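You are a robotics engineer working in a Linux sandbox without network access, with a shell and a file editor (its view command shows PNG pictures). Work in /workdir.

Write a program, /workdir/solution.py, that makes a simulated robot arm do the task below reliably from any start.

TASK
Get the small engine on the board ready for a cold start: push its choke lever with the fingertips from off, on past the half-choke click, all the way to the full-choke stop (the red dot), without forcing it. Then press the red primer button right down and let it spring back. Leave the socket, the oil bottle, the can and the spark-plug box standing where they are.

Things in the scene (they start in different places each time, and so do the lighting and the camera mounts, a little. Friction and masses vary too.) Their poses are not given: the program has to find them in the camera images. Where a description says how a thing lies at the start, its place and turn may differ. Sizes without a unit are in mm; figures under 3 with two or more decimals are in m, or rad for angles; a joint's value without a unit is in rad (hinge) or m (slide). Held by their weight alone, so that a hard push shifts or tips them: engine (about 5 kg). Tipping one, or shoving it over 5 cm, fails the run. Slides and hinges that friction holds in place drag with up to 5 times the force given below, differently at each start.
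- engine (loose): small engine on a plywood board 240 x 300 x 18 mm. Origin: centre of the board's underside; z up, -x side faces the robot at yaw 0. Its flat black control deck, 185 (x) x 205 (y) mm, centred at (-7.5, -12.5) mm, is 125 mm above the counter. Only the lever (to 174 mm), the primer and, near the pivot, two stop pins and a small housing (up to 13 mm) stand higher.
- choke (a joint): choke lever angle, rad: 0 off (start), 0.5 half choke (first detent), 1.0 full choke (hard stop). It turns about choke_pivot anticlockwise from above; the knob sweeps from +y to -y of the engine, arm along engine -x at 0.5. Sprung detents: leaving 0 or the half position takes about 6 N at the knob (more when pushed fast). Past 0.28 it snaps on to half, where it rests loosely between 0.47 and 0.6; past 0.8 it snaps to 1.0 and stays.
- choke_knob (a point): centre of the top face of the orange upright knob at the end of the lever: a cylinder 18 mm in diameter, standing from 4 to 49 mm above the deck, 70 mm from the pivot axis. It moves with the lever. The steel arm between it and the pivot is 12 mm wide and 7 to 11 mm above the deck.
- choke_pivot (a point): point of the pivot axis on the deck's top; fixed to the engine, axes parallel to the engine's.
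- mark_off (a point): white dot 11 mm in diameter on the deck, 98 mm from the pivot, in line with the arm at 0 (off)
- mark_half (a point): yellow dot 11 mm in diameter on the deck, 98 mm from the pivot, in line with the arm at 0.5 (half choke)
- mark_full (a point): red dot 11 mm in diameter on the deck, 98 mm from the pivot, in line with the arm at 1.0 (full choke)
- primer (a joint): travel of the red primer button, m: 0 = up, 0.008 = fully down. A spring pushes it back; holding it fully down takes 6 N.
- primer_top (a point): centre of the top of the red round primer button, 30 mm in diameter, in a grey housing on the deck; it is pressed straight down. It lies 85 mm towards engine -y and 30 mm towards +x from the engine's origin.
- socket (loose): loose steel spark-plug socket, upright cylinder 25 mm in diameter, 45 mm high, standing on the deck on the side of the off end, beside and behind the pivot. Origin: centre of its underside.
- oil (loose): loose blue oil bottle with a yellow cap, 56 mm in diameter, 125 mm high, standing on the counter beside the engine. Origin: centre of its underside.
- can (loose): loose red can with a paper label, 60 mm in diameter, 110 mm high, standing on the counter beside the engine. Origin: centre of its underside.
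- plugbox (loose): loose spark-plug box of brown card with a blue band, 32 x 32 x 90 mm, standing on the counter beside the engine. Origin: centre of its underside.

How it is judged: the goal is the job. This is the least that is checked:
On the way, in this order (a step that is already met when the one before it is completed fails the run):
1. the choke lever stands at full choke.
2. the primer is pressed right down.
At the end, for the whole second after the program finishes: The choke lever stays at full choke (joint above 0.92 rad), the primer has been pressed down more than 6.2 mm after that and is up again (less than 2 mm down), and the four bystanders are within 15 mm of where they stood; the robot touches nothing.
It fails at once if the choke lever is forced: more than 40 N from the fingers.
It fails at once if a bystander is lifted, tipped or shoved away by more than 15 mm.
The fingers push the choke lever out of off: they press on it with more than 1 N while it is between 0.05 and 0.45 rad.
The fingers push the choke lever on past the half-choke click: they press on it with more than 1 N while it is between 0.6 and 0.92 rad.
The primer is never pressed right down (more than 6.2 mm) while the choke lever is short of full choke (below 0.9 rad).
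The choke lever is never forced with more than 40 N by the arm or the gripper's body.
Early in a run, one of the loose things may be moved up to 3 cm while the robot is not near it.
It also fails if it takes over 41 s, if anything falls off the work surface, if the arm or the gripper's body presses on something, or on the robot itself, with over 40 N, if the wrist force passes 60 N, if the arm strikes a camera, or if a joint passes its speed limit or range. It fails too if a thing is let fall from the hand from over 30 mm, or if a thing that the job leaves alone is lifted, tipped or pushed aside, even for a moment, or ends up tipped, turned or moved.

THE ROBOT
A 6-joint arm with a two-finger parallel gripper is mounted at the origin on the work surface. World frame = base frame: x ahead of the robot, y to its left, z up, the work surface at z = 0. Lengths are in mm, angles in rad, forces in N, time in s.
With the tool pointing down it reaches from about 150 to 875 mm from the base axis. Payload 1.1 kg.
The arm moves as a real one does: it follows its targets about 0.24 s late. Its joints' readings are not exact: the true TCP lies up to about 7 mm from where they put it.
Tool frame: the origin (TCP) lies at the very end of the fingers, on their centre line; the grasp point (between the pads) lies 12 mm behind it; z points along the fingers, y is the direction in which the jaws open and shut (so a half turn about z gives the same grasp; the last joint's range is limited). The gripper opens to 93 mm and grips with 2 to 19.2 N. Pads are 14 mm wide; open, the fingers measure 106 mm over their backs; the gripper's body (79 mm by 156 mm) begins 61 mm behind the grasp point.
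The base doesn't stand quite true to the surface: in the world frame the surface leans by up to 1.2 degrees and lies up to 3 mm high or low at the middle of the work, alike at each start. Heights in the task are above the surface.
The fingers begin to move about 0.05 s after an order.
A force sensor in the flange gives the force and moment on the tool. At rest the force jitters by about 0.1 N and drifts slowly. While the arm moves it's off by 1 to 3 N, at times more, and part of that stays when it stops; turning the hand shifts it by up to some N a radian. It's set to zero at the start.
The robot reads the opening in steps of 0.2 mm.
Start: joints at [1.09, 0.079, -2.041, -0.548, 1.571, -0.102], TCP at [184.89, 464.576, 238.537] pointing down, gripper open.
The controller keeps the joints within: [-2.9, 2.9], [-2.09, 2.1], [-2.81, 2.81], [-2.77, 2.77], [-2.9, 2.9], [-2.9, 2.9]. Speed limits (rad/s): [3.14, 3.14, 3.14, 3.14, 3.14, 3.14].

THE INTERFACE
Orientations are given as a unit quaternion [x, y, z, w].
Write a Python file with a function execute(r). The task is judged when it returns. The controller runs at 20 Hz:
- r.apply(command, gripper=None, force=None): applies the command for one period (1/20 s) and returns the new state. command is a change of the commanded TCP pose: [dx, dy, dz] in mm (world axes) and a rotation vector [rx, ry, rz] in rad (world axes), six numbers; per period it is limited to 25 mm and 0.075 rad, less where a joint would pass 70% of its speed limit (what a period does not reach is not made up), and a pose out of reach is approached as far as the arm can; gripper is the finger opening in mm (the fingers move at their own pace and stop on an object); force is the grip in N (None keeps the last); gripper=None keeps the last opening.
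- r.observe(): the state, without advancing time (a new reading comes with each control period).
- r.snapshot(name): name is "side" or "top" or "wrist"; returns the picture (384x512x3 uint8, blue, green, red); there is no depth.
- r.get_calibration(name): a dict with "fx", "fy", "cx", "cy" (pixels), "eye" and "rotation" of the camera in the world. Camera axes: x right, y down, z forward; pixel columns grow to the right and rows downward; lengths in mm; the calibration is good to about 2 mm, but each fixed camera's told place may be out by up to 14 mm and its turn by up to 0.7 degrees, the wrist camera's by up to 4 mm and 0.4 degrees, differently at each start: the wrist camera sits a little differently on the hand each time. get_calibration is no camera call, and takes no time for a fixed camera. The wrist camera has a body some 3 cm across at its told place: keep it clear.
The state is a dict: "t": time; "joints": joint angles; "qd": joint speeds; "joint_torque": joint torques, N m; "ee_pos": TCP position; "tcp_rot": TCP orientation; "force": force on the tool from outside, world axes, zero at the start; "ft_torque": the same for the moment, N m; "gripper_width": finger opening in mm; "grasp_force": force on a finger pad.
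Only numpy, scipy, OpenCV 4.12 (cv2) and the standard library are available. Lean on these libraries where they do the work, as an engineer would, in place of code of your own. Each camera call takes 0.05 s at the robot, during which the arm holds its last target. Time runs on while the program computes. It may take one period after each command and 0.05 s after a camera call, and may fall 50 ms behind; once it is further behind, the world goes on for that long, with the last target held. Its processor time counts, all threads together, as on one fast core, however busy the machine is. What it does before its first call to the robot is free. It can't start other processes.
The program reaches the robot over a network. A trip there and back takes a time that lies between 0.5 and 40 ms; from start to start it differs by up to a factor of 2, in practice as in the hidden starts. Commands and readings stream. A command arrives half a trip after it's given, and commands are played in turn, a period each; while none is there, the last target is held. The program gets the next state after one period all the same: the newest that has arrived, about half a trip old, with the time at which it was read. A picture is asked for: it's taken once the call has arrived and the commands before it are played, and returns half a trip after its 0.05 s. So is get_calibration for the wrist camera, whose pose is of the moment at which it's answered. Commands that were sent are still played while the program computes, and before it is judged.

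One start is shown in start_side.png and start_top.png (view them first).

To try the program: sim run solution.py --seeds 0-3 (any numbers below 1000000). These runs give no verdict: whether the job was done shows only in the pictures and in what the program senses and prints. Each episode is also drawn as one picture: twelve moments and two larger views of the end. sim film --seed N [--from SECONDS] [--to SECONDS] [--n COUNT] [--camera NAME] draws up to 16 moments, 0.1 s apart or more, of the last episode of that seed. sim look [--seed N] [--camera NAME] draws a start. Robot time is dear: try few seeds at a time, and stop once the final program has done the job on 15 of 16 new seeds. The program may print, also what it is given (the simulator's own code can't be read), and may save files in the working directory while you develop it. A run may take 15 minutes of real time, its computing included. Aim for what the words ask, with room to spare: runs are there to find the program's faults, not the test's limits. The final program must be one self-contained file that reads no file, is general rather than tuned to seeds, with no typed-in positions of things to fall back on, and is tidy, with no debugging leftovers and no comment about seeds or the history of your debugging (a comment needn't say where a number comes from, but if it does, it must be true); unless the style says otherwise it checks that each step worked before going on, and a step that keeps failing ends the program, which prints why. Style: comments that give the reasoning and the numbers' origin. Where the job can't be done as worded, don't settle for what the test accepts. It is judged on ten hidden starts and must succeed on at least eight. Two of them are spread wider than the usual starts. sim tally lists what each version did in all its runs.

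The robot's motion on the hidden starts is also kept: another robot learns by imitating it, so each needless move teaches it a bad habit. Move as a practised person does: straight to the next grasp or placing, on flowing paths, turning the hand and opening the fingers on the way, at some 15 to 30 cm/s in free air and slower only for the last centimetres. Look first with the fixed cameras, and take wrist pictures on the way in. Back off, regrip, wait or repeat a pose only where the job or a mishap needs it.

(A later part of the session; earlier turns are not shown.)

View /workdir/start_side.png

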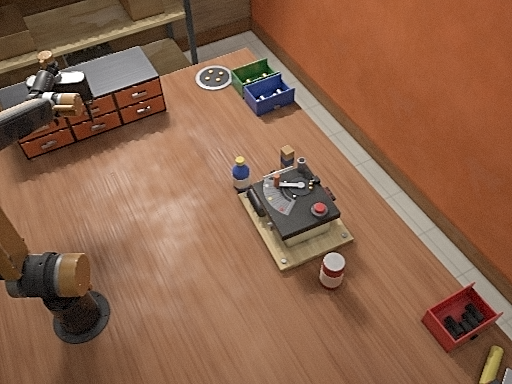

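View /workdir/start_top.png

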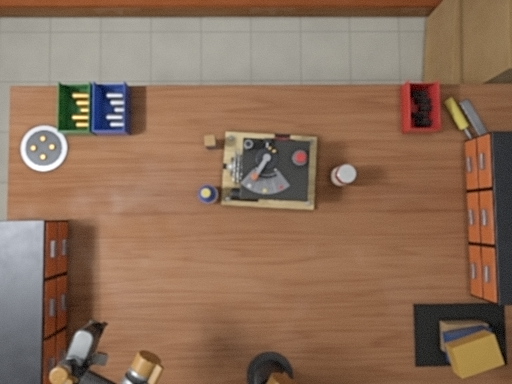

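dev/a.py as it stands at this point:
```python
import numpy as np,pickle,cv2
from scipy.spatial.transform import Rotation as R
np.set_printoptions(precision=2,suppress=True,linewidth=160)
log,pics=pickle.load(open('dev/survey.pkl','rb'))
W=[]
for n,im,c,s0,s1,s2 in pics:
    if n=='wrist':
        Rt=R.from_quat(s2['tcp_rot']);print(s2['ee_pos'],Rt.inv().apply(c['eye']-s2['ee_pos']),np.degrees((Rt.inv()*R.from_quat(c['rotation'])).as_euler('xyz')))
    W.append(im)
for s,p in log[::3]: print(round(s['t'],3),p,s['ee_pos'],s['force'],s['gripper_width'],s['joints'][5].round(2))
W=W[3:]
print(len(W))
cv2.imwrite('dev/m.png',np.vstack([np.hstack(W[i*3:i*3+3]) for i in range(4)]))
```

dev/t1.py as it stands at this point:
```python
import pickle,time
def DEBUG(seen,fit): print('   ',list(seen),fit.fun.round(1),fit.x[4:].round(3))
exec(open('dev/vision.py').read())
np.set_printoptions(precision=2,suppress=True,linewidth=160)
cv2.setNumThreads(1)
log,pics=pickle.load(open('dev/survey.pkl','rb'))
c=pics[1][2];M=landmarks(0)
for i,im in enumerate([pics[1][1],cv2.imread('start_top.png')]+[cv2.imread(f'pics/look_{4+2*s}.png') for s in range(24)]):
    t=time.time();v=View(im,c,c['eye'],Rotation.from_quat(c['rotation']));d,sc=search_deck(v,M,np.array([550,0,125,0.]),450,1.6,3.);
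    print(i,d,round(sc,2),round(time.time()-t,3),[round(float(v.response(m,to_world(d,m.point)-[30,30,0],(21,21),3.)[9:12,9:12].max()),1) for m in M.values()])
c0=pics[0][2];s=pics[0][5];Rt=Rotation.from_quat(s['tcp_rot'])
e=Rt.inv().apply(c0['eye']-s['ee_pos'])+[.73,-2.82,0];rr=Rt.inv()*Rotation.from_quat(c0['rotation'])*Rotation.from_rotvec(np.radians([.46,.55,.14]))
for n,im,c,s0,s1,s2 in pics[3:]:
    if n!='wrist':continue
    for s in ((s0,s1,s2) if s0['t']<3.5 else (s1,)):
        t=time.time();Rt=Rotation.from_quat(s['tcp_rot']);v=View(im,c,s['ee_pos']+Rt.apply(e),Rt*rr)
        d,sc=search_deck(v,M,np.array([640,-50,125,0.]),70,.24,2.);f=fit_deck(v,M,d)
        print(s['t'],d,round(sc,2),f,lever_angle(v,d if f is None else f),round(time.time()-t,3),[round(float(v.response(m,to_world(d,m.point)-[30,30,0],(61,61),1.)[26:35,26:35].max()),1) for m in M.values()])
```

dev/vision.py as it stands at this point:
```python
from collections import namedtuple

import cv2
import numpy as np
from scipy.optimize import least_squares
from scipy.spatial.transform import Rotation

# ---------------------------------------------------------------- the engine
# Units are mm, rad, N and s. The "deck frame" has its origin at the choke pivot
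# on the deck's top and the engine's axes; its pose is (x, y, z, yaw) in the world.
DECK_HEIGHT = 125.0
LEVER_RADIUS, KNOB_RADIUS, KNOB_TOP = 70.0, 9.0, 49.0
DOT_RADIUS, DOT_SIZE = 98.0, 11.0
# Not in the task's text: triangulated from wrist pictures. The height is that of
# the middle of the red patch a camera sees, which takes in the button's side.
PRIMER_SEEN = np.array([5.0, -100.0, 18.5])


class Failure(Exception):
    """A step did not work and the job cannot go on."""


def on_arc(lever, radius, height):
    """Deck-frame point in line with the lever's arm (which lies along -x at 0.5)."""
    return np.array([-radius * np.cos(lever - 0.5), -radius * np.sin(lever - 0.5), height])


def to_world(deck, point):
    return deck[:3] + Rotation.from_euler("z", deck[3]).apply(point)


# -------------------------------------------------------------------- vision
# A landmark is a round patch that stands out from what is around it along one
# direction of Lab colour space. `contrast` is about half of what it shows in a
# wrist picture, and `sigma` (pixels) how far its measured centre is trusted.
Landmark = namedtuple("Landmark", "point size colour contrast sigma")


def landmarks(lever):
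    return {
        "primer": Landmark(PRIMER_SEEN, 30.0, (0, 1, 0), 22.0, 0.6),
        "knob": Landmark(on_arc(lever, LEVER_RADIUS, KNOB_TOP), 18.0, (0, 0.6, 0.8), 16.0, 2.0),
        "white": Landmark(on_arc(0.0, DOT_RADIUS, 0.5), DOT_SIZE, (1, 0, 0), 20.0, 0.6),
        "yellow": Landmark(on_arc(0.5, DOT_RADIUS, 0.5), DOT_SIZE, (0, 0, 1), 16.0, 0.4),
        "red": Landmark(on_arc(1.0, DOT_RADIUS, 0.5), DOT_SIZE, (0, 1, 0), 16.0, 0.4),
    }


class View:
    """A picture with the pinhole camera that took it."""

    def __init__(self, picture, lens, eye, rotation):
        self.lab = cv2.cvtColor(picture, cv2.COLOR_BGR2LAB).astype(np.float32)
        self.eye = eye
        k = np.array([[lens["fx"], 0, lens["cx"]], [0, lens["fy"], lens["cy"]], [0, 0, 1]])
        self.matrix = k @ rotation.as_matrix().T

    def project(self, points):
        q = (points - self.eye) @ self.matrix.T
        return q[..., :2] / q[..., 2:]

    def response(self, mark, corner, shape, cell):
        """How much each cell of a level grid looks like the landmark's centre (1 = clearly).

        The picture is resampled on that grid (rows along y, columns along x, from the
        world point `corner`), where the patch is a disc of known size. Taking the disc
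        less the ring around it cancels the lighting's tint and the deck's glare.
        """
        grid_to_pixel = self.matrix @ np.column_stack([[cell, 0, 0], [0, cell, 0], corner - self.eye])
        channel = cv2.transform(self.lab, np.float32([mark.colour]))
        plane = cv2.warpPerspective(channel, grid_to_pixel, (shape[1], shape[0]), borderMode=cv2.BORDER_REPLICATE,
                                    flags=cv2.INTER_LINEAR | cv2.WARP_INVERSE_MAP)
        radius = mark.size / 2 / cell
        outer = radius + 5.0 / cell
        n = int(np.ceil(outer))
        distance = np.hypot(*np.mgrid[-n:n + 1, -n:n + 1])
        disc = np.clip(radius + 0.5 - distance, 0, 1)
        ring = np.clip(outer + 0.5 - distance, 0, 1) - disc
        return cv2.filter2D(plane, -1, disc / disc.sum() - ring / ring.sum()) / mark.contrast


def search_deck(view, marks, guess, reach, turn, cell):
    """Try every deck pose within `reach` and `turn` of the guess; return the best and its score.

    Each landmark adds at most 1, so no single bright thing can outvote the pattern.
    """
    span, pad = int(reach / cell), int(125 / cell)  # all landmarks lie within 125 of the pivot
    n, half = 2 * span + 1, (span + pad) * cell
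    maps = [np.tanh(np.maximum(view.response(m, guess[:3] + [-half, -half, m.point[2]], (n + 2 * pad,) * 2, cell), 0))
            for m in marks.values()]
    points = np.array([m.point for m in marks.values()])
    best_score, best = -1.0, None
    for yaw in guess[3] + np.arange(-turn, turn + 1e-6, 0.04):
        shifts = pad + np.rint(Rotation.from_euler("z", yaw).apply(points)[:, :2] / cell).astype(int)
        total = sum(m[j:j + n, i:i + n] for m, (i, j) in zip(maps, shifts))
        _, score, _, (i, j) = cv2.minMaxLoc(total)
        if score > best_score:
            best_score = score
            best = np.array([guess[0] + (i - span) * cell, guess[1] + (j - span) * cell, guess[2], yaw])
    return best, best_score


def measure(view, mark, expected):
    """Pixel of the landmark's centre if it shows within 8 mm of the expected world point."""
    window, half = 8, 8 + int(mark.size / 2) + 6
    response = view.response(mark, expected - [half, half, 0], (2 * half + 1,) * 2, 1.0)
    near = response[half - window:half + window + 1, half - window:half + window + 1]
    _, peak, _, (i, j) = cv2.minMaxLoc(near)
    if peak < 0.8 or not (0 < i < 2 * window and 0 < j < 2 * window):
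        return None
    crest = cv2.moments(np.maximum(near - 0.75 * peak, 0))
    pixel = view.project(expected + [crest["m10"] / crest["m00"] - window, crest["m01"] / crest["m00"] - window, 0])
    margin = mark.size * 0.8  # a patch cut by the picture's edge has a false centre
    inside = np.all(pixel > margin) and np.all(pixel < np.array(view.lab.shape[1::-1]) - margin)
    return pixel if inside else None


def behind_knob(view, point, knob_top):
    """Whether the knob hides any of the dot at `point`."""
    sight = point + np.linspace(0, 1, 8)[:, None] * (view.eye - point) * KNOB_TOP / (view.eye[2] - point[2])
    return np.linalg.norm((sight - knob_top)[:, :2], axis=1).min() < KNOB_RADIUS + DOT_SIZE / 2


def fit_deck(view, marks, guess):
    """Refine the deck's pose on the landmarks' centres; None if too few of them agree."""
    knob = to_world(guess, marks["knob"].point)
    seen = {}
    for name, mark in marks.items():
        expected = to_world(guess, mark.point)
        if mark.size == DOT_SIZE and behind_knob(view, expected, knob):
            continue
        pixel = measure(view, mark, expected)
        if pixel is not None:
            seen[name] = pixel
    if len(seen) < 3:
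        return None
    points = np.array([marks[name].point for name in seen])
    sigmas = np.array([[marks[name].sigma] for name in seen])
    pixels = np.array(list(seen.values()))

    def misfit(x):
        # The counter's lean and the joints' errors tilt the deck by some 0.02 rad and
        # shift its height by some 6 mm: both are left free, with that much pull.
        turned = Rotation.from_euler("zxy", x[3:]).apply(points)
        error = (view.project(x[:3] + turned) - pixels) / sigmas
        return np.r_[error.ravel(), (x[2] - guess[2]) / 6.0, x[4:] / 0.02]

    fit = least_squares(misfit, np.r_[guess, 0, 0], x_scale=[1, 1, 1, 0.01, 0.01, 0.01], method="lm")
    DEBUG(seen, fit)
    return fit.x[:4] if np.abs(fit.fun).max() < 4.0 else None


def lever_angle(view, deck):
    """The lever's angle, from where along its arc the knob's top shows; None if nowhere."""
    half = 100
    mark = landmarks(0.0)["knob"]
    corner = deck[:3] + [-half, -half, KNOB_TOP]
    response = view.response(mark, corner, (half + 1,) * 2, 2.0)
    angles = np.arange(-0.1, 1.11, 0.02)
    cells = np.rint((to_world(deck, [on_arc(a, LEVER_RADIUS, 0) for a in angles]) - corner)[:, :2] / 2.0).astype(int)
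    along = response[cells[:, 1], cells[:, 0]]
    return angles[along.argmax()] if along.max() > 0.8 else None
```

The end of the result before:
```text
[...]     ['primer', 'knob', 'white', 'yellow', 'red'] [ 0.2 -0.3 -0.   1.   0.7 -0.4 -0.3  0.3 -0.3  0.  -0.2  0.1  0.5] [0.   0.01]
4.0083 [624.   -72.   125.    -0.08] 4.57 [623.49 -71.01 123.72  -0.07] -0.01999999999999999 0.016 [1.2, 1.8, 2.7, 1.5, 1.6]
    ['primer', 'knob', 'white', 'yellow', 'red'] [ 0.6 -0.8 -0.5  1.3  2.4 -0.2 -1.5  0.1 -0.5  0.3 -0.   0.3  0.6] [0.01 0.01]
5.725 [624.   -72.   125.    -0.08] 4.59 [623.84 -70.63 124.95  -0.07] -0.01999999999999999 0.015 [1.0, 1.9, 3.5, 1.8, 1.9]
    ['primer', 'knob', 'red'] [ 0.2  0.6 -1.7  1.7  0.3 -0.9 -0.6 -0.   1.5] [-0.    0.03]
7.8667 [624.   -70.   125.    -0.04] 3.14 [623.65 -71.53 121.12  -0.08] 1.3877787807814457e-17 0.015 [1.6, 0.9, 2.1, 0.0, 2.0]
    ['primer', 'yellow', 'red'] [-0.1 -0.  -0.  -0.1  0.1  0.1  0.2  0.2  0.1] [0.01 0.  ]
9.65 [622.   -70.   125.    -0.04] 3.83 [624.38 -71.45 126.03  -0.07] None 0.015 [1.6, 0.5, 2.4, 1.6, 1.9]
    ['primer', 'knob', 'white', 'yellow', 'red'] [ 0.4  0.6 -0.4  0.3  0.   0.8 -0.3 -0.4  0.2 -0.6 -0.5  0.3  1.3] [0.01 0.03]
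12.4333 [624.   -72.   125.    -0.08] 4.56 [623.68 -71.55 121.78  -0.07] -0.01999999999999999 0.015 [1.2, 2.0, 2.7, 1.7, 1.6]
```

```bash
cd /workdir; cat > dev/motion.py <<'E'


def wrist_mount(r):
    """The wrist camera's lens and its pose on the hand, corrected on the open fingertips.

    The told mount is up to 4 mm out, more than half of what the narrow fingers can
    spare. The tips are fixed in the tool frame, so where they show tells the error.
    """
    picture, lens, state = r.snapshot("wrist"), r.get_calibration("wrist"), r.observe()
    to_tool = Rotation.from_quat(state["tcp_rot"]).inv()
    eye, rotation = to_tool.apply(lens["eye"] - state["ee_pos"]), to_tool * Rotation.from_quat(lens["rotation"])
    view = View(picture, lens, eye, rotation)
    tips = np.array([[TIP_EDGE, side * (state["gripper_width"] / 2 + TIP_BEHIND_PAD), 0] for side in (-1, 1)])
    pixels, half, zoom = [], 14, 4
    for centre in view.project(tips):
        # The dark fingers stand out best from the wooden counter in the red channel.
        patch = cv2.getRectSubPix(picture[..., 2].copy(), (2 * half + 1,) * 2, tuple(centre))
        patch = cv2.resize(patch, None, fx=zoom, fy=zoom, interpolation=cv2.INTER_CUBIC)
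        _, dark = cv2.threshold(patch, 0, 1, cv2.THRESH_BINARY_INV | cv2.THRESH_OTSU)
        _, labels, stats, _ = cv2.connectedComponentsWithStats(dark)
        rows, columns = np.nonzero(labels == 1 + stats[1:, cv2.CC_STAT_AREA].argmax())
        end = rows < rows.min() + 1.5 * zoom
        pixels.append(centre - half + (np.array([columns[end].mean(), rows[end].mean()]) + 0.5) / zoom - 0.5)
    fit = least_squares(lambda shift: (view.project(tips - shift) - pixels).ravel(), np.zeros(3), method="lm")
    print("mount", fit.x.round(2), fit.fun.round(2))
    if np.abs(fit.fun).max() > 1.5 or np.linalg.norm(fit.x) > 8.0:
        print("The fingertips did not show clearly; using the camera mount as told.")
        return lens, eye, rotation
    return lens, eye + fit.x, rotation


# -------------------------------------------------------------------- motion
def ease(u, ramp):
    """Progress 0..1 at steady speed, with smooth ramps over the first and last `ramp` of the time."""
    if u > 0.5:
        return 1.0 - ease(1.0 - u, ramp)
    if u < ramp:
        return (u - ramp / np.pi * np.sin(np.pi * u / ramp)) / 2 / (1 - ramp)
    return (u - ramp / 2) / (1 - ramp)


class Hand:
    """Moves the downward-pointing hand through poses (x, y, z, yaw).

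    The commanded pose is a sum of strokes. One may begin before the last has ended,
    which rounds the corners and lets a correction blend in without a stop.
    """

    def __init__(self, r):
        self.r = r
        self.lens, self.eye, self.camera_turn = wrist_mount(r)
        self.state = r.observe()
        x_axis = Rotation.from_quat(self.state["tcp_rot"]).apply([1, 0, 0])
        self.command = np.r_[self.state["ee_pos"], np.arctan2(x_axis[1], x_axis[0])]
        self.goal = self.command.copy()
        self.steps = []
        self.forces = deque(maxlen=4)

    @property
    def position(self):
        return self.state["ee_pos"]

    def follow(self, path, seconds, ramp=0.5):
        """Add a stroke along path(0..1), taken relative to its start."""
        n = max(1, round(seconds / PERIOD))
        poses = np.array([path(ease(i / n, ramp)) for i in range(n + 1)])
        self.steps = [a + b for a, b in zip_longest(self.steps, np.diff(poses, axis=0), fillvalue=0)]
        self.goal = self.goal + poses[-1] - poses[0]

    def head_for(self, goal, seconds, ramp=0.5):
        """Add a straight stroke, so that all the strokes together end at `goal`."""
        change = goal - self.goal
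        self.follow(lambda u: u * change, seconds, ramp)

    def cancel(self):
        self.steps, self.goal = [], self.command.copy()

    def tick(self):
        """Play one period. The fingers stay shut throughout: they are the pushing tool."""
        step = self.steps.pop(0) if self.steps else np.zeros(4)
        self.command = self.command + step
        self.state = self.r.apply([*step[:3], 0, 0, step[3]], gripper=0.0, force=GRIP)
        self.forces.append(self.state["force"])

    def play(self, leaving=0.0):
        """Play the strokes until only `leaving` seconds of them remain."""
        while len(self.steps) > round(leaving / PERIOD):
            self.tick()

    def resting_force(self):
        """The sensor's present offset; motion and turning leave it several N from zero."""
        return np.mean(self.forces, axis=0)

    def look(self):
        """Take a wrist picture on the move. It is exposed at the start of the call's 0.05 s,
        so the hand's pose is interpolated between the readings before and after."""
        before = self.r.observe()
        picture = self.r.snapshot("wrist")
        self.state = after = self.r.observe()
        share = np.clip(1 - PERIOD / max(after["t"] - before["t"], PERIOD), 0, 1)
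        position = before["ee_pos"] + share * (after["ee_pos"] - before["ee_pos"])
        tool = Slerp([0, 1], Rotation.from_quat([before["tcp_rot"], after["tcp_rot"]]))(share)
        return View(picture, self.lens, position + tool.apply(self.eye), tool * self.camera_turn)


# ------------------------------------------------------------------- the job
def pushing_pose(deck, lever, height=PUSH_HEIGHT):
    """Hand pose with the flat back of a finger square against the knob at this lever angle."""
    forward = np.array([np.sin(lever - 0.5), -np.cos(lever - 0.5), 0])
    tcp = on_arc(lever, LEVER_RADIUS, height) - (KNOB_RADIUS + FINGER_BACK) * forward
    return np.r_[to_world(deck, tcp), deck[3] + lever - 0.5]


def find_engine(r):
    """The deck's pose to some 3 cm, from the top camera."""
    lens = r.get_calibration("top")
    for _ in range(3):
        view = View(r.snapshot("top"), lens, lens["eye"], Rotation.from_quat(lens["rotation"]))
        # The search covers the arm's reach ahead of the base and a quarter turn either way.
        deck, score = search_deck(view, landmarks(0.0), np.array([550.0, 0, DECK_HEIGHT, 0]), 450, np.pi / 2, 3.0)
        print("top", deck.round(2), score)
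        if score > 2.0:
            return deck
    raise Failure("the top camera does not show the engine")


def sight_deck(hand, deck, lever, reach):
    """The deck's pose from a wrist picture, looked for within `reach` of where it was."""
    marks = landmarks(lever)
    for _ in range(4):
        view = hand.look()
        found = fit_deck(view, marks, search_deck(view, marks, deck, reach, 0.24, 2.0)[0])
        print("wrist", hand.state["t"], None if found is None else found.round(2))
        if found is not None:
            return found
        for _ in range(4):
            hand.tick()
    raise Failure("the wrist camera does not show the deck's marks")


def approach(hand, deck):
    """Swing over to above the lever's off end, sharpening the deck's pose on the way down."""
    over = pushing_pose(deck, -RUN_UP, LOOK_HEIGHT)
    hand.head_for(over, *cruise(over - hand.goal))
    hand.play(leaving=0.35)
    hand.head_for(pushing_pose(deck, -RUN_UP, CLEAR_HEIGHT + 10), 1.0)
    hand.play(leaving=0.65)
    # 75 covers the top camera's error and a 30 mm shift of the engine since its picture.
    deck = sight_deck(hand, deck, 0.0, 75)
    goal = pushing_pose(deck, -RUN_UP, CLEAR_HEIGHT)
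    hand.head_for(goal, max(0.7, np.linalg.norm((goal - hand.goal)[:3]) / 70))
    hand.play(leaving=0.15)
    return sight_deck(hand, deck, 0.0, 45)


def cruise(change):
    """Duration and ramp share of a long move through free air."""
    seconds = np.linalg.norm(change[:3]) / CRUISE_SPEED + 0.6
    return seconds, min(0.5, 0.6 / seconds)


def push_lever(hand, deck, lever):
    """Come down behind the knob and sweep it round to the stop, the hand turning with it."""
    start = lever - RUN_UP
    entry = pushing_pose(deck, start)
    hand.head_for(np.r_[entry[:2], hand.goal[2], entry[3]], max(0.3, np.linalg.norm((entry - hand.goal)[:2]) / 60))
    hand.play(leaving=0.3)
    hand.head_for(entry, 0.7)
    offset = hand.resting_force()
    while len(hand.steps) > 4:
        hand.tick()
        if hand.state["force"][2] - offset[2] > BUMP_FORCE:
            print("The fingers met something on the way down.")
            return hand.cancel()
    offset = hand.resting_force()
    seconds = (PUSH_END - start) * LEVER_RADIUS / PUSH_SPEED + 0.35
    hand.follow(lambda u: pushing_pose(deck, start + u * (PUSH_END - start)), seconds, min(0.5, 0.35 / seconds))
    peak = 0.0
    for _ in range(len(hand.steps) + 3):
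        hand.tick()
        peak = max(peak, np.linalg.norm(hand.state["force"] - offset))
        if peak > PUSH_LIMIT:
            # Drop the lead that the target has on the lagging arm, or the force goes on rising.
            hand.cancel()
            hand.head_for(np.r_[hand.position, hand.goal[3]], PERIOD)
            break
    print(f"Pushed the lever with at most {peak:.1f} N.")


def set_choke(hand, deck):
    """Push the lever to full choke and see that it is there; return the deck's latest pose."""
    lever = 0.0
    for _ in range(3):
        push_lever(hand, deck, lever)
        hand.head_for(np.r_[hand.goal[:2], deck[2] + CLEAR_HEIGHT, hand.goal[3]], 0.6)
        hand.play(leaving=0.1)
        view = hand.look()
        lever = lever_angle(view, deck)
        found = fit_deck(view, landmarks(lever), deck)
        print("after", lever, found)
        if lever > 0.9:
            return deck
    raise Failure("the lever does not reach full choke")


def press_primer(hand, deck):
    top = to_world(deck, PRIMER_TOP)
    hand.head_for(np.r_[top[:2], hand.goal[2:]], 0.9)
    hand.play(leaving=0.45)
    hand.head_for(np.r_[top[:2], top[2] + 6, hand.goal[3]], 0.8)
    hand.play()
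    offset = hand.resting_force()
    for i in range(60):
        hand.head_for(hand.goal - [0, 0, 0.5, 0], PERIOD)
        hand.tick()
        if hand.state["force"][2] - offset[2] > 9:
            break
    for i in range(8):
        hand.tick()
    hand.head_for(hand.goal + [0, 0, 60, 0], 1.0)
    hand.play()
    for i in range(6):
        hand.tick()


def execute(r):
    try:
        deck = find_engine(r)
        hand = Hand(r)
        deck = set_choke(hand, approach(hand, deck))
        press_primer(hand, deck)
    except Failure as failure:
        print(f"Stopped: {failure}.")
E
python3 - <<'E'
v=open('dev/vision.py').read()
v=v.replace("from collections import namedtuple","from collections import deque, namedtuple\nfrom itertools import zip_longest").replace("import Rotation","import Rotation, Slerp")
v=v.replace('''18.5])
''','''18.5])
PRIMER_TOP = np.array([5.0, -100.0, 22.0])
PERIOD = 0.05
GRIP = 19.0
TIP_EDGE, TIP_BEHIND_PAD = 5.0, 5.05
FINGER_BACK = 7.0
PUSH_HEIGHT, CLEAR_HEIGHT, LOOK_HEIGHT = 27.0, 72.0, 145.0
RUN_UP = 0.14
PUSH_END = 0.95
CRUISE_SPEED, PUSH_SPEED = 280.0, 50.0
BUMP_FORCE, PUSH_LIMIT = 6.0, 22.0
''')
open('dev/v1.py','w').write(v+open('dev/motion.py').read())
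E
cat > dev/wrap.py <<'E'
import pickle,time,numpy as np
G={'DEBUG':lambda seen,fit:print('   ',list(seen),np.abs(fit.fun).max().round(1))}
exec(open('/workdir/dev/v1.py').read(),G)
class P:
    def __init__(s,r): s.r=r;s.log=[];s.pics=[];s.cal={}
    def apply(s,c,**k):
        st=s.r.apply(c,**k);s.log.append((np.array(c),st));return st
    def observe(s): return s.r.observe()
    def snapshot(s,n):
        a=s.r.observe();im=s.r.snapshot(n);s.pics.append((n,im,a,s.r.observe()));return im
    def get_calibration(s,n):
        s.cal[n]=s.r.get_calibration(n);return s.cal[n]
def execute(r):
    p=P(r)
    try: G['execute'](p)
    finally: pickle.dump((p.log,p.pics,p.cal),open('/workdir/dev/run_%d.pkl'%(time.time()*1000),'wb'))
E
cat > dev/show.py <<'E'
import pickle,glob,sys,numpy as np,cv2
np.set_printoptions(precision=1,suppress=True,linewidth=160)
f=sorted(glob.glob('dev/run_*'))[int(sys.argv[1])];log,pics,cal=pickle.load(open(f,'rb'))
c=pics[1][3]['ee_pos'].copy();pp=c.copy();pt=0
for cmd,s in log:
    c=c+cmd[:3]
    if s['t']>float(sys.argv[2]):print('%.2f'%s['t'],c,s['ee_pos'],'v%.0f'%(np.linalg.norm(s['ee_pos']-pp)/(s['t']-pt)),s['force'],s['gripper_width'].__round__(1))
    pp=s['ee_pos'];pt=s['t']
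W=[p[1] for p in pics[1:]];W+=[W[0]*0]*(-len(W)%2)
cv2.imwrite('dev/m.png',np.vstack([np.hstack(W[i:i+2]) for i in range(0,len(W),2)]))
E
sim run dev/wrap.py --seeds 0; python3 dev/show.py -1 2
```

View /workdir/dev/m.png

```text
seed 0: ran (12.83 s, 0.13 s of it while the program computed)
  peaks (forces smoothed over 0.04 s; joint_speed as a share of its limit): {'wrist_N': 23.9, 'joint_speed': 0.26}
  printed:
    top [ 6.28e+02 -7.80e+01  1.25e+02 -9.00e-02] 2.8266608715057373
    mount [ 2.21 -0.8   0.8 ] [ 0.   -0.63 -0.    0.63]
        ['primer', 'knob', 'yellow', 'red'] 1.0
    wrist 3.1833 [ 6.2318e+02 -6.9050e+01  1.2276e+02 -7.0000e-02]
        ['primer', 'knob', 'yellow', 'red'] 1.1
    wrist 3.8 [ 6.2359e+02 -7.0500e+01  1.2249e+02 -7.0000e-02]
    Pushed the lever with at most 11.5 N.
        ['primer', 'knob', 'white', 'yellow'] 1.7
    after 1.04 [ 6.22868445e+02 -7.03591401e+01  1.23718469e+02 -6.07881732e-02]
seed 0 drawn, picture: /workdir/pics/film_3_0.png
1 run
2.02 [443.6 152.5 258.6] [399.9 206.5 256.5] v279 [ 4.1 -2.4 -0.7] 0.5
2.08 [452.6 141.7 259.3] [408.8 195.8 257.3] v279 [ 3.5 -3.1 -0.3] 0.5
2.12 [461.5 131.  260. ] [417.7 185.1 258. ] v279 [ 2.7 -2.9 -0.1] 0.5
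2.17 [470.4 120.3 260.7] [426.6 174.4 258.8] v279 [ 2.6 -3.3 -0.1] 0.5
2.23 [479.4 109.5 261.4] [435.5 163.7 259.5] v279 [ 2.9 -3.8  0.4] 0.5
2.27 [488.3  98.8 262.1] [444.4 153.  260.3] v279 [ 4.2 -3.1  0.4] 0.5
2.33 [497.2  88.  262.9] [453.3 142.3 261. ] v279 [ 3.9 -3.3  0.3] 0.5
2.38 [506.2  77.3 263.6] [462.2 131.5 261.8] v279 [ 2.8 -4.5 -0.1] 0.5
2.42 [515.1  66.5 264.3] [471.1 120.8 262.5] v279 [ 3.7 -4.2 -0.8] 0.5
2.48 [524.   55.8 265. ] [480.  110.1 263.3] v279 [ 3.2 -4.4 -0.4] 0.5
2.52 [533.   45.1 265.7] [488.9  99.4 264.1] v279 [ 2.7 -5.2  0. ] 0.5
2.58 [541.9  34.4 266.4] [497.8  88.6 264.8] v279 [ 3.2 -5.4  0.3] 0.5
2.62 [550.4  24.1 267.1] [506.7  77.9 265.6] v280 [ 3.9 -5.8 -0.2] 0.5
2.67 [558.4  14.4 267.8] [515.6  67.1 266.3] v279 [ 4.  -5.1 -0.5] 0.5
2.73 [565.6   5.8 268.3] [524.5  56.5 267.1] v278 [ 4.2 -5.1 -1.5] 0.5
2.77 [571.8  -1.6 268.8] [533.2  45.9 267.8] v274 [ 4.3 -5.4 -1.5] 0.5
2.83 [576.8  -7.7 269.2] [541.6  35.7 268.5] v266 [ 3.4 -5.8  0.2] 0.5
2.88 [580.7 -12.3 269.1] [549.6  25.9 269. ] v252 [ 4.  -6.9 -0.2] 0.5
2.92 [583.5 -15.6 268.4] [556.9  16.9 269.5] v232 [ 4.8 -6.9 -0.3] 0.5
2.98 [585.2 -17.8 266.8] [563.4   8.8 269.9] v207 [ 3.8 -7.  -0. ] 0.5
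3.02 [586.2 -18.9 264.2] [569.    1.8 270.1] v179 [ 3.6 -7.9  1. ] 0.5
3.08 [586.5 -19.3 260.6] [573.6  -4.  269.9] v149 [ 3.7 -6.5  0.5] 0.5
3.12 [586.6 -19.4 256.1] [577.5  -8.5 269.2] v119 [ 3.6 -7.1 -0.2] 0.5
3.23 [586.5 -19.3 250.7] [582.5 -14.4 265. ] v82 [ 3.6 -7.6 -0.2] 0.5
3.28 [586.4 -19.2 244.5] [583.8 -15.8 262.4] v65 [ 3.2 -7.3  0.1] 0.5
3.33 [586.2 -18.9 237.8] [585.  -16.7 260.2] v53 [ 3.2 -7.3 -0.2] 0.5
3.38 [585.7 -18.3 230.7] [586.3 -17.4 258. ] v54 [ 3.1 -7.4  0.3] 0.5
3.43 [585.1 -17.5 223.5] [586.9 -17.7 254.2] v77 [ 3.1 -7.2  0.9] 0.5
3.48 [584.3 -16.5 216.5] [586.9 -17.8 249. ] v103 [ 3.2 -6.7  0.5] 0.5
3.53 [583.4 -15.4 210.2] [586.7 -17.8 243. ] v121 [ 3.8 -6.9 -0.5] 0.5
3.58 [582.6 -14.3 204.9] [586.3 -17.7 236.5] v130 [ 3.3 -7.4  0.2] 0.5
3.63 [581.8 -13.3 200.7] [585.8 -17.6 230. ] v131 [ 2.8 -7.7 -1. ] 0.5
3.68 [581.1 -12.5 197.7] [585.2 -17.1 223.5] v130 [ 3.4 -7.2  0.3] 0.5
3.73 [580.7 -11.9 195.9] [584.4 -16.4 217.4] v124 [ 3.4 -7.2 -0.2] 0.5
3.85 [580.5 -11.6 194.9] [582.7 -14.3 206. ] v101 [ 3.5 -7.4  0.1] 0.5
3.90 [580.5 -11.7 194. ] [582.1 -13.4 202.7] v68 [ 3.5 -7.6 -0.6] 0.5
3.95 [580.7 -12.1 192.1] [581.7 -12.7 200.5] v47 [ 3.2 -6.9 -0.2] 0.5
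4.00 [580.9 -12.5 188.8] [581.5 -12.2 198.9] v33 [ 2.7 -6.7  0.1] 0.5
4.05 [581.  -12.7 184.2] [581.4 -11.9 197.6] v28 [ 3.3 -7.   0.1] 0.5
4.10 [581.  -12.7 178.5] [581.5 -11.8 196.1] v31 [ 3.3 -7.3  0.4] 0.5
4.15 [581.  -12.7 172.1] [581.5 -11.8 194. ] v42 [ 3.2 -7.1  0.5] 0.5
4.20 [581.  -12.7 165.8] [581.6 -11.8 191. ] v60 [ 3.6 -7.3  1. ] 0.5
4.25 [581.  -12.7 160. ] [581.7 -11.8 187. ] v79 [ 3.6 -7.6  0.9] 0.5
4.30 [581.  -12.7 155.4] [581.6 -11.8 182.2] v97 [ 3.6 -7.3  0.5] 0.5
4.35 [580.9 -12.7 152.2] [581.6 -11.8 176.7] v109 [ 3.3 -7.8 -0.3] 0.5
4.40 [580.7 -12.9 150.3] [581.4 -11.8 171.1] v112 [ 2.6 -6.9  0.2] 0.5
4.45 [580.2 -13.3 149.6] [581.3 -11.8 165.8] v107 [ 3.7 -6.8 -0.4] 0.5
4.50 [579.2 -14.1 149.5] [581.1 -11.8 161.2] v93 [ 3.6 -7.2 -0.1] 0.5
4.55 [577.8 -15.2 149.5] [580.9 -11.7 157.5] v74 [ 3.8 -6.6 -0.3] 0.5
4.60 [576.1 -16.6 149.5] [580.6 -11.7 154.8] v53 [ 3.7 -6.7 -0.1] 0.5
4.65 [574.3 -18.3 149.5] [580.1 -12.1 153.1] v36 [ 3.7 -6.9 -0.2] 0.5
4.70 [572.5 -20.1 149.5] [579.4 -12.8 152.1] v29 [ 3.2 -7.   0.5] 0.5
4.75 [570.7 -21.9 149.5] [578.4 -13.7 151. ] v35 [ 3.5 -7.5  0.7] 0.5
4.80 [569.  -23.8 149.5] [577.  -14.9 149.8] v44 [ 3.5 -6.7 -0.5] 0.5
4.85 [567.4 -25.8 149.5] [575.4 -16.2 149. ] v44 [ 3.9 -7.2 -0.4] 0.5
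4.90 [565.9 -27.8 149.5] [573.9 -17.8 148.7] v44 [ 4.1 -6.5  0. ] 0.5
4.95 [564.4 -29.8 149.5] [572.4 -19.2 148.7] v42 [ 5.4 -4.3 -0.4] 0.5
5.00 [563.  -31.9 149.5] [571.  -20.7 148.7] v42 [ 5.2 -4.6 -0.3] 0.5
5.05 [561.7 -34.1 149.5] [569.4 -22.4 148.7] v45 [ 4.7 -4.2 -0.1] 0.5
5.10 [560.4 -36.3 149.5] [568.  -23.9 148.8] v40 [ 5.7 -2.3 -1.4] 0.5
5.15 [559.3 -38.6 149.5] [566.8 -25.2 148.9] v36 [ 6.3 -1.4 -2.2] 0.5
5.20 [558.2 -40.8 149.5] [565.4 -27.  148.8] v46 [ 6.4 -1.5 -1.3] 0.5
5.25 [557.2 -43.2 149.5] [563.9 -29.  148.8] v49 [ 5.3 -2.1  0.2] 0.5
5.30 [556.3 -45.5 149.5] [562.5 -31.1 148.8] v51 [ 5.  -0.8  0.1] 0.5
5.35 [555.4 -47.9 149.5] [561.1 -33.4 148.7] v53 [ 3.4 -0.6  2.1] 0.5
5.40 [554.7 -50.3 149.5] [559.8 -35.8 148.7] v55 [ 1.6 -0.5  1.1] 0.5
5.45 [554.  -52.8 149.5] [558.6 -38.4 148.6] v58 [ 2.3 -2.1  1.5] 0.5
5.50 [553.4 -55.2 149.5] [557.5 -41.2 148.6] v59 [ 2.7 -3.4  0.2] 0.5
5.55 [552.9 -57.7 149.5] [556.6 -44.  148.5] v60 [ 3.9 -3.5  0.9] 0.5
5.60 [552.5 -60.2 149.5] [555.9 -46.7 148.6] v57 [ 3.6 -3.9  0.2] 0.5
5.65 [552.2 -62.7 149.5] [555.2 -49.2 148.6] v52 [ 3.6 -2.9  0.4] 0.5
5.70 [552.  -65.3 149.5] [554.5 -51.3 148.6] v44 [ 3.8 -1.7  0.4] 0.5
5.75 [551.8 -67.8 149.5] [553.9 -53.6 148.6] v47 [ 3.5 -1.5  0.8] 0.5
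5.80 [551.8 -70.3 149.5] [553.4 -55.9 148.5] v49 [ 2.9 -0.9  0.9] 0.5
5.85 [551.8 -72.8 149.5] [552.9 -58.2 148.5] v47 [2.  0.1 1.3] 0.5
5.90 [552.  -75.3 149.5] [552.6 -59.9 148.4] v34 [0.  2.4 3.4] 0.5
5.95 [552.1 -77.5 149.5] [552.2 -62.  148.4] v43 [-0.2  2.9  3.5] 0.5
6.00 [552.3 -79.3 149.5] [551.9 -64.4 148.4] v49 [-0.6  3.1  3.6] 0.5
6.05 [552.5 -80.5 149.5] [551.6 -67.1 148.4] v53 [-0.3  1.6  2.4] 0.5
6.10 [552.6 -81.2 149.5] [551.4 -69.6 148.5] v51 [1.7 1.6 1.1] 0.5
6.15 [552.6 -81.5 149.5] [551.3 -72.  148.6] v48 [ 2.5  0.4 -0.4] 0.5
6.20 [552.6 -81.6 149.5] [551.3 -74.2 148.7] v43 [ 2.8 -0.4 -0.8] 0.5
6.25 [552.6 -81.6 149.5] [551.4 -76.  148.7] v36 [ 2.4 -1.  -1.1] 0.5
6.30 [552.6 -81.6 149.5] [551.6 -77.4 148.8] v29 [ 2.4 -1.6 -0.7] 0.5
6.35 [552.6 -81.6 149.5] [551.9 -78.5 149.1] v24 [ 3.  -1.5  0.1] 0.5
6.40 [552.6 -81.6 149.7] [552.3 -79.4 149.5] v21 [ 3.1 -2.  -0.2] 0.5
6.45 [552.6 -81.6 150.8] [552.6 -79.9 149.9] v14 [ 3.1 -1.7 -0.1] 0.5
6.50 [552.6 -81.6 153.6] [552.7 -80.3 150. ] v8 [ 3.  -1.7 -0. ] 0.5
6.55 [552.6 -81.6 158.3] [552.7 -80.5 150.1] v5 [ 2.9 -2.  -0.1] 0.5
6.60 [552.6 -81.6 164.7] [552.6 -80.6 150.1] v3 [ 3.1 -1.9 -0.1] 0.5
6.65 [552.6 -81.6 172. ] [552.4 -80.6 150.6] v12 [ 3.2 -1.9 -0.8] 0.5
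6.70 [552.6 -81.6 179.3] [552.2 -80.7 152.7] v42 [ 3.8 -1.7 -0.6] 0.5
6.75 [552.6 -81.6 185.7] [552.3 -80.7 156.6] v77 [ 3.2 -2.  -0.5] 0.5
6.80 [552.6 -81.6 190.4] [552.6 -80.8 161.8] v105 [ 2.7 -2.2 -0.7] 0.5
6.85 [552.6 -81.6 193.2] [552.9 -80.9 168. ] v123 [ 4.  -2.1  0.1] 0.5
6.97 [552.7 -81.7 194.3] [553.5 -81.1 181.9] v119 [ 2.9 -2.3  0. ] 0.5
7.02 [553.3 -82.3 194.5] [553.6 -81.1 186.2] v87 [ 3.  -2.2 -0. ] 0.5
7.07 [554.6 -84.1 194.5] [553.5 -81.1 189.2] v59 [ 2.9 -2.1  0.1] 0.5
7.12 [557.2 -87.4 194.5] [553.4 -81.1 191.1] v40 [ 2.9 -1.6  0.1] 0.5
7.17 [561.  -92.3 194.5] [553.5 -81.4 192.5] v27 [ 3.1 -1.4  0.4] 0.5
7.22 [566.1 -99.  194.5] [554.1 -82.3 193.5] v29 [ 2.8 -1.3 -0.8] 0.5
7.27 [ 572.4 -107.1  194.5] [555.5 -84.  194.9] v53 [ 2.3 -1.1 -0.3] 0.5
7.32 [ 579.5 -116.3  194.5] [557.9 -86.9 195.9] v77 [ 2.9 -1.5  0. ] 0.5
7.37 [ 587.1 -126.1  194.5] [561.1 -90.9 196.3] v105 [ 2.9 -1.1  0.1] 0.5
7.42 [ 594.7 -135.9  194.4] [565.4 -96.3 196.3] v137 [ 1.9 -1.3  0. ] 0.5
7.47 [ 601.8 -145.1  193.9] [ 570.5 -102.9  196.3] v167 [ 2.5 -1.1 -0.1] 0.5
7.52 [ 608.1 -153.2  192.7] [ 576.5 -110.5  196.3] v193 [ 3.  -1.5 -0.1] 0.5
7.57 [ 613.2 -159.8  190.5] [ 582.9 -118.8  196.3] v210 [ 3.2 -1.4 -0.5] 0.5
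7.62 [ 617.  -164.8  187.2] [ 589.6 -127.3  196. ] v217 [ 3.  -1.8 -0.3] 0.5
7.67 [ 619.5 -168.   182.9] [ 596.1 -135.8  195.4] v213 [ 2.5 -1.6 -0.7] 0.5
7.72 [ 620.9 -169.8  177.9] [ 602.  -143.7  194.2] v199 [ 3.3 -1.6 -0.1] 0.5
7.77 [ 621.4 -170.5  172.5] [ 607.3 -150.6  192.3] v178 [ 3.1 -1.8  0.3] 0.5
7.82 [ 621.5 -170.6  167.1] [ 611.4 -156.4  189.5] v153 [ 3.6 -1.8  0.3] 0.5
7.87 [ 621.5 -170.6  162. ] [ 614.5 -160.8  185.7] v131 [ 3.5 -2.1  0.8] 0.5
7.92 [ 621.5 -170.6  157.8] [ 616.9 -164.   181.4] v117 [ 3.1 -0.9  0.7] 0.5
7.97 [ 621.5 -170.6  154.5] [ 618.5 -166.1  176.7] v108 [ 3.  -2.2  0.4] 0.5
8.02 [ 621.5 -170.6  152.3] [ 619.5 -167.4  171.8] v102 [ 2.9 -2.5  0.1] 0.5
8.07 [ 621.5 -170.6  151. ] [ 620.6 -168.3  167.5] v90 [ 2.9 -1.5  0.1] 0.5
8.12 [ 621.5 -170.6  150.6] [ 621.5 -169.   163.9] v76 [ 3.  -1.9  0.4] 0.5
8.17 [ 621.5 -170.6  150.5] [ 621.9 -169.3  160.6] v68 [ 2.7 -2.1  0.2] 0.5
8.22 [ 621.5 -170.6  150. ] [ 622.  -169.5  157.7] v58 [ 2.7 -1.9  0.4] 0.5
8.27 [ 621.5 -170.6  149.5] [ 621.9 -169.6  155.6] v43 [ 3.1 -1.9  0.1] 0.5
8.32 [ 621.5 -170.6  149. ] [ 622.  -169.7  154.1] v29 [ 3.  -2.   0.4] 0.5
8.37 [ 621.5 -170.6  148.5] [ 622.  -169.8  153.1] v20 [ 3.  -2.5  0.2] 0.5
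8.42 [ 621.5 -170.6  148. ] [ 622.1 -169.9  152.3] v16 [ 2.9 -2.   0.5] 0.5
8.47 [ 621.5 -170.6  147.5] [ 622.1 -169.9  151.6] v14 [ 2.8 -2.2  0.5] 0.5
8.52 [ 621.5 -170.6  147. ] [ 622.  -170.   150.9] v14 [ 3.  -2.   0.2] 0.5
8.57 [ 621.5 -170.6  146.5] [ 622.  -170.   150.2] v13 [ 3.4 -1.9  0.2] 0.5
8.62 [ 621.5 -170.6  146. ] [ 622.  -170.   149.6] v13 [ 3.  -2.6  0.2] 0.5
8.67 [ 621.5 -170.6  145.5] [ 621.9 -170.   149. ] v12 [ 3.  -2.4  0. ] 0.5
8.72 [ 621.5 -170.6  145. ] [ 621.9 -170.   148.4] v12 [ 3.2 -2.2  0.5] 0.5
8.77 [ 621.5 -170.6  144.5] [ 621.9 -170.   147.8] v11 [ 3.5 -2.   0. ] 0.5
8.82 [ 621.5 -170.6  144. ] [ 621.9 -170.   147.3] v11 [ 2.9 -1.8 -0.2] 0.5
8.87 [ 621.5 -170.6  143.5] [ 621.9 -170.   146.7] v11 [ 3.  -1.9  0. ] 0.5
8.92 [ 621.5 -170.6  143. ] [ 621.9 -170.   146.2] v11 [ 3.  -2.1  0.4] 0.5
8.97 [ 621.5 -170.6  142.5] [ 622.  -170.1  145.9] v7 [ 1.5 -1.8  2.3] 0.5
9.02 [ 621.5 -170.6  142. ] [ 621.9 -170.1  145.5] v7 [ 1.5 -1.6  2.4] 0.5
9.07 [ 621.5 -170.6  141.5] [ 621.9 -170.1  145.1] v9 [ 1.1 -1.8  2.3] 0.5
9.12 [ 621.5 -170.6  141. ] [ 621.9 -170.1  144.6] v10 [ 1.  -1.8  2.6] 0.5
9.17 [ 621.5 -170.6  140.5] [ 621.9 -170.1  144.1] v10 [ 1.  -1.4  3. ] 0.5
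9.22 [ 621.5 -170.6  140. ] [ 621.9 -170.1  143.5] v10 [ 0.6 -1.7  3.3] 0.5
9.27 [ 621.5 -170.6  139.5] [ 621.9 -170.1  143. ] v10 [ 0.9 -1.2  3.8] 0.5
9.32 [ 621.5 -170.6  139. ] [ 621.9 -170.1  142.5] v10 [ 0.3 -1.2  3.8] 0.5
9.37 [ 621.5 -170.6  138.5] [ 621.9 -170.1  142. ] v10 [ 0.5 -1.1  4. ] 0.5
9.42 [ 621.5 -170.6  138. ] [ 621.9 -170.1  141.5] v10 [-0.  -1.   4.3] 0.5
9.47 [ 621.5 -170.6  137.5] [ 621.9 -170.1  141. ] v10 [-0.3 -1.2  4.6] 0.5
9.52 [ 621.5 -170.6  137. ] [ 621.9 -170.1  140.5] v10 [-0.6 -1.   4.6] 0.5
9.57 [ 621.5 -170.6  136.5] [ 621.9 -170.   139.9] v10 [-0.6 -0.9  5.2] 0.5
9.62 [ 621.5 -170.6  136. ] [ 621.9 -170.   139.4] v10 [-0.8 -0.9  5.5] 0.5
9.67 [ 621.5 -170.6  135.5] [ 621.9 -170.   138.9] v10 [-1.6 -1.1  5.8] 0.5
9.72 [ 621.5 -170.6  135. ] [ 621.9 -170.   138.4] v10 [-1.7 -0.9  5.7] 0.5
9.77 [ 621.5 -170.6  134.5] [ 621.9 -170.   138. ] v9 [-2.1 -0.7  6.3] 0.5
9.82 [ 621.5 -170.6  134. ] [ 622.  -170.1  137.8] v4 [-5.2  0.6 10.5] 0.5
9.87 [ 621.5 -170.6  134. ] [ 622.  -170.1  137.8] v1 [-6.8  0.9 11.7] 0.5
9.92 [ 621.5 -170.6  134. ] [ 622.1 -170.1  137.7] v2 [-8.5  1.7 14.1] 0.5
9.97 [ 621.5 -170.6  134. ] [ 622.1 -170.1  137.7] v1 [-10.1   1.9  15.3] 0.5
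10.02 [ 621.5 -170.6  134. ] [ 622.1 -170.1  137.7] v1 [-11.    2.2  16.6] 0.5
10.07 [ 621.5 -170.6  134. ] [ 622.1 -170.1  137.7] v0 [-11.3   2.3  17.2] 0.5
10.12 [ 621.5 -170.6  134. ] [ 622.1 -170.1  137.7] v0 [-11.3   2.6  17.5] 0.5
10.17 [ 621.5 -170.6  134. ] [ 622.2 -170.1  137.7] v0 [-12.1   2.8  17.8] 0.5
10.22 [ 621.5 -170.6  134. ] [ 622.2 -170.1  137.6] v0 [-12.1   2.7  17.9] 0.5
10.27 [ 621.5 -170.6  134. ] [ 622.2 -170.1  137.6] v0 [-12.1   3.1  17.8] 0.5
10.32 [ 621.5 -170.6  134.4] [ 622.2 -170.1  137.6] v0 [-12.2   2.7  17.9] 0.5
10.37 [ 621.5 -170.6  135.3] [ 622.2 -170.1  137.6] v0 [-12.4   2.9  18.2] 0.5
10.42 [ 621.5 -170.6  136.9] [ 622.2 -170.1  137.6] v0 [-12.3   2.8  18.3] 0.5
10.47 [ 621.5 -170.6  139.4] [ 622.2 -170.1  137.6] v0 [-12.    3.   18.3] 0.5
10.52 [ 621.5 -170.6  142.9] [ 622.1 -170.1  137.6] v0 [-11.7   2.8  18.1] 0.5
10.57 [ 621.5 -170.6  147.3] [ 622.  -170.1  137.7] v2 [-7.7  1.  15.4] 0.5
10.62 [ 621.5 -170.6  152.4] [ 621.8 -170.   137.9] v6 [-0.1 -1.4  6.8] 0.5
10.67 [ 621.5 -170.6  158. ] [ 621.8 -170.   138.8] v18 [ 2.6 -2.2  5.6] 0.5
10.72 [ 621.5 -170.6  164. ] [ 621.7 -170.   140.9] v42 [ 3.2 -2.4  4.7] 0.5
10.77 [ 621.5 -170.6  169.9] [ 621.7 -170.   144.1] v64 [ 4.1 -2.8  2.3] 0.5
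10.82 [ 621.5 -170.6  175.6] [ 621.3 -169.8  147.8] v74 [ 3.1 -2.7 -0.5] 0.5
10.87 [ 621.5 -170.6  180.7] [ 620.6 -169.6  151.9] v83 [ 2.5 -2.3 -0.9] 0.5
10.92 [ 621.5 -170.6  185.1] [ 620.7 -169.6  157.3] v109 [ 3.8 -2.3 -0.9] 0.5
10.97 [ 621.5 -170.6  188.5] [ 621.1 -169.8  163.4] v122 [ 3.5 -1.8 -0.6] 0.5
11.02 [ 621.5 -170.6  191.1] [ 621.5 -169.9  169.5] v122 [ 3.5 -2.5 -0.1] 0.5
11.07 [ 621.5 -170.6  192.7] [ 621.7 -170.   175.1] v112 [ 3.4 -2.  -0.6] 0.5
11.12 [ 621.5 -170.6  193.6] [ 621.9 -170.   180. ] v98 [ 2.5 -2.7 -0.4] 0.5
11.17 [ 621.5 -170.6  193.9] [ 621.9 -170.1  184. ] v81 [ 2.3 -1.8 -0.5] 0.5
11.22 [ 621.5 -170.6  194. ] [ 622.  -170.1  187.2] v64 [ 2.4 -1.6 -1.1] 0.5
11.27 [ 621.5 -170.6  194. ] [ 621.9 -170.1  189.6] v48 [ 2.7 -2.  -0. ] 0.5
11.32 [ 621.5 -170.6  194. ] [ 621.9 -170.   191.3] v33 [ 2.7 -2.4 -0.4] 0.5
11.37 [ 621.5 -170.6  194. ] [ 621.8 -170.   192.3] v22 [ 2.6 -2.1 -0.3] 0.5
11.42 [ 621.5 -170.6  194. ] [ 621.8 -170.   193. ] v13 [ 2.9 -2.5 -0.6] 0.5
11.47 [ 621.5 -170.6  194. ] [ 621.7 -170.   193.4] v8 [ 2.9 -2.  -0.8] 0.5
11.52 [ 621.5 -170.6  194. ] [ 621.7 -170.   193.7] v6 [ 3.  -2.  -0.5] 0.5
```

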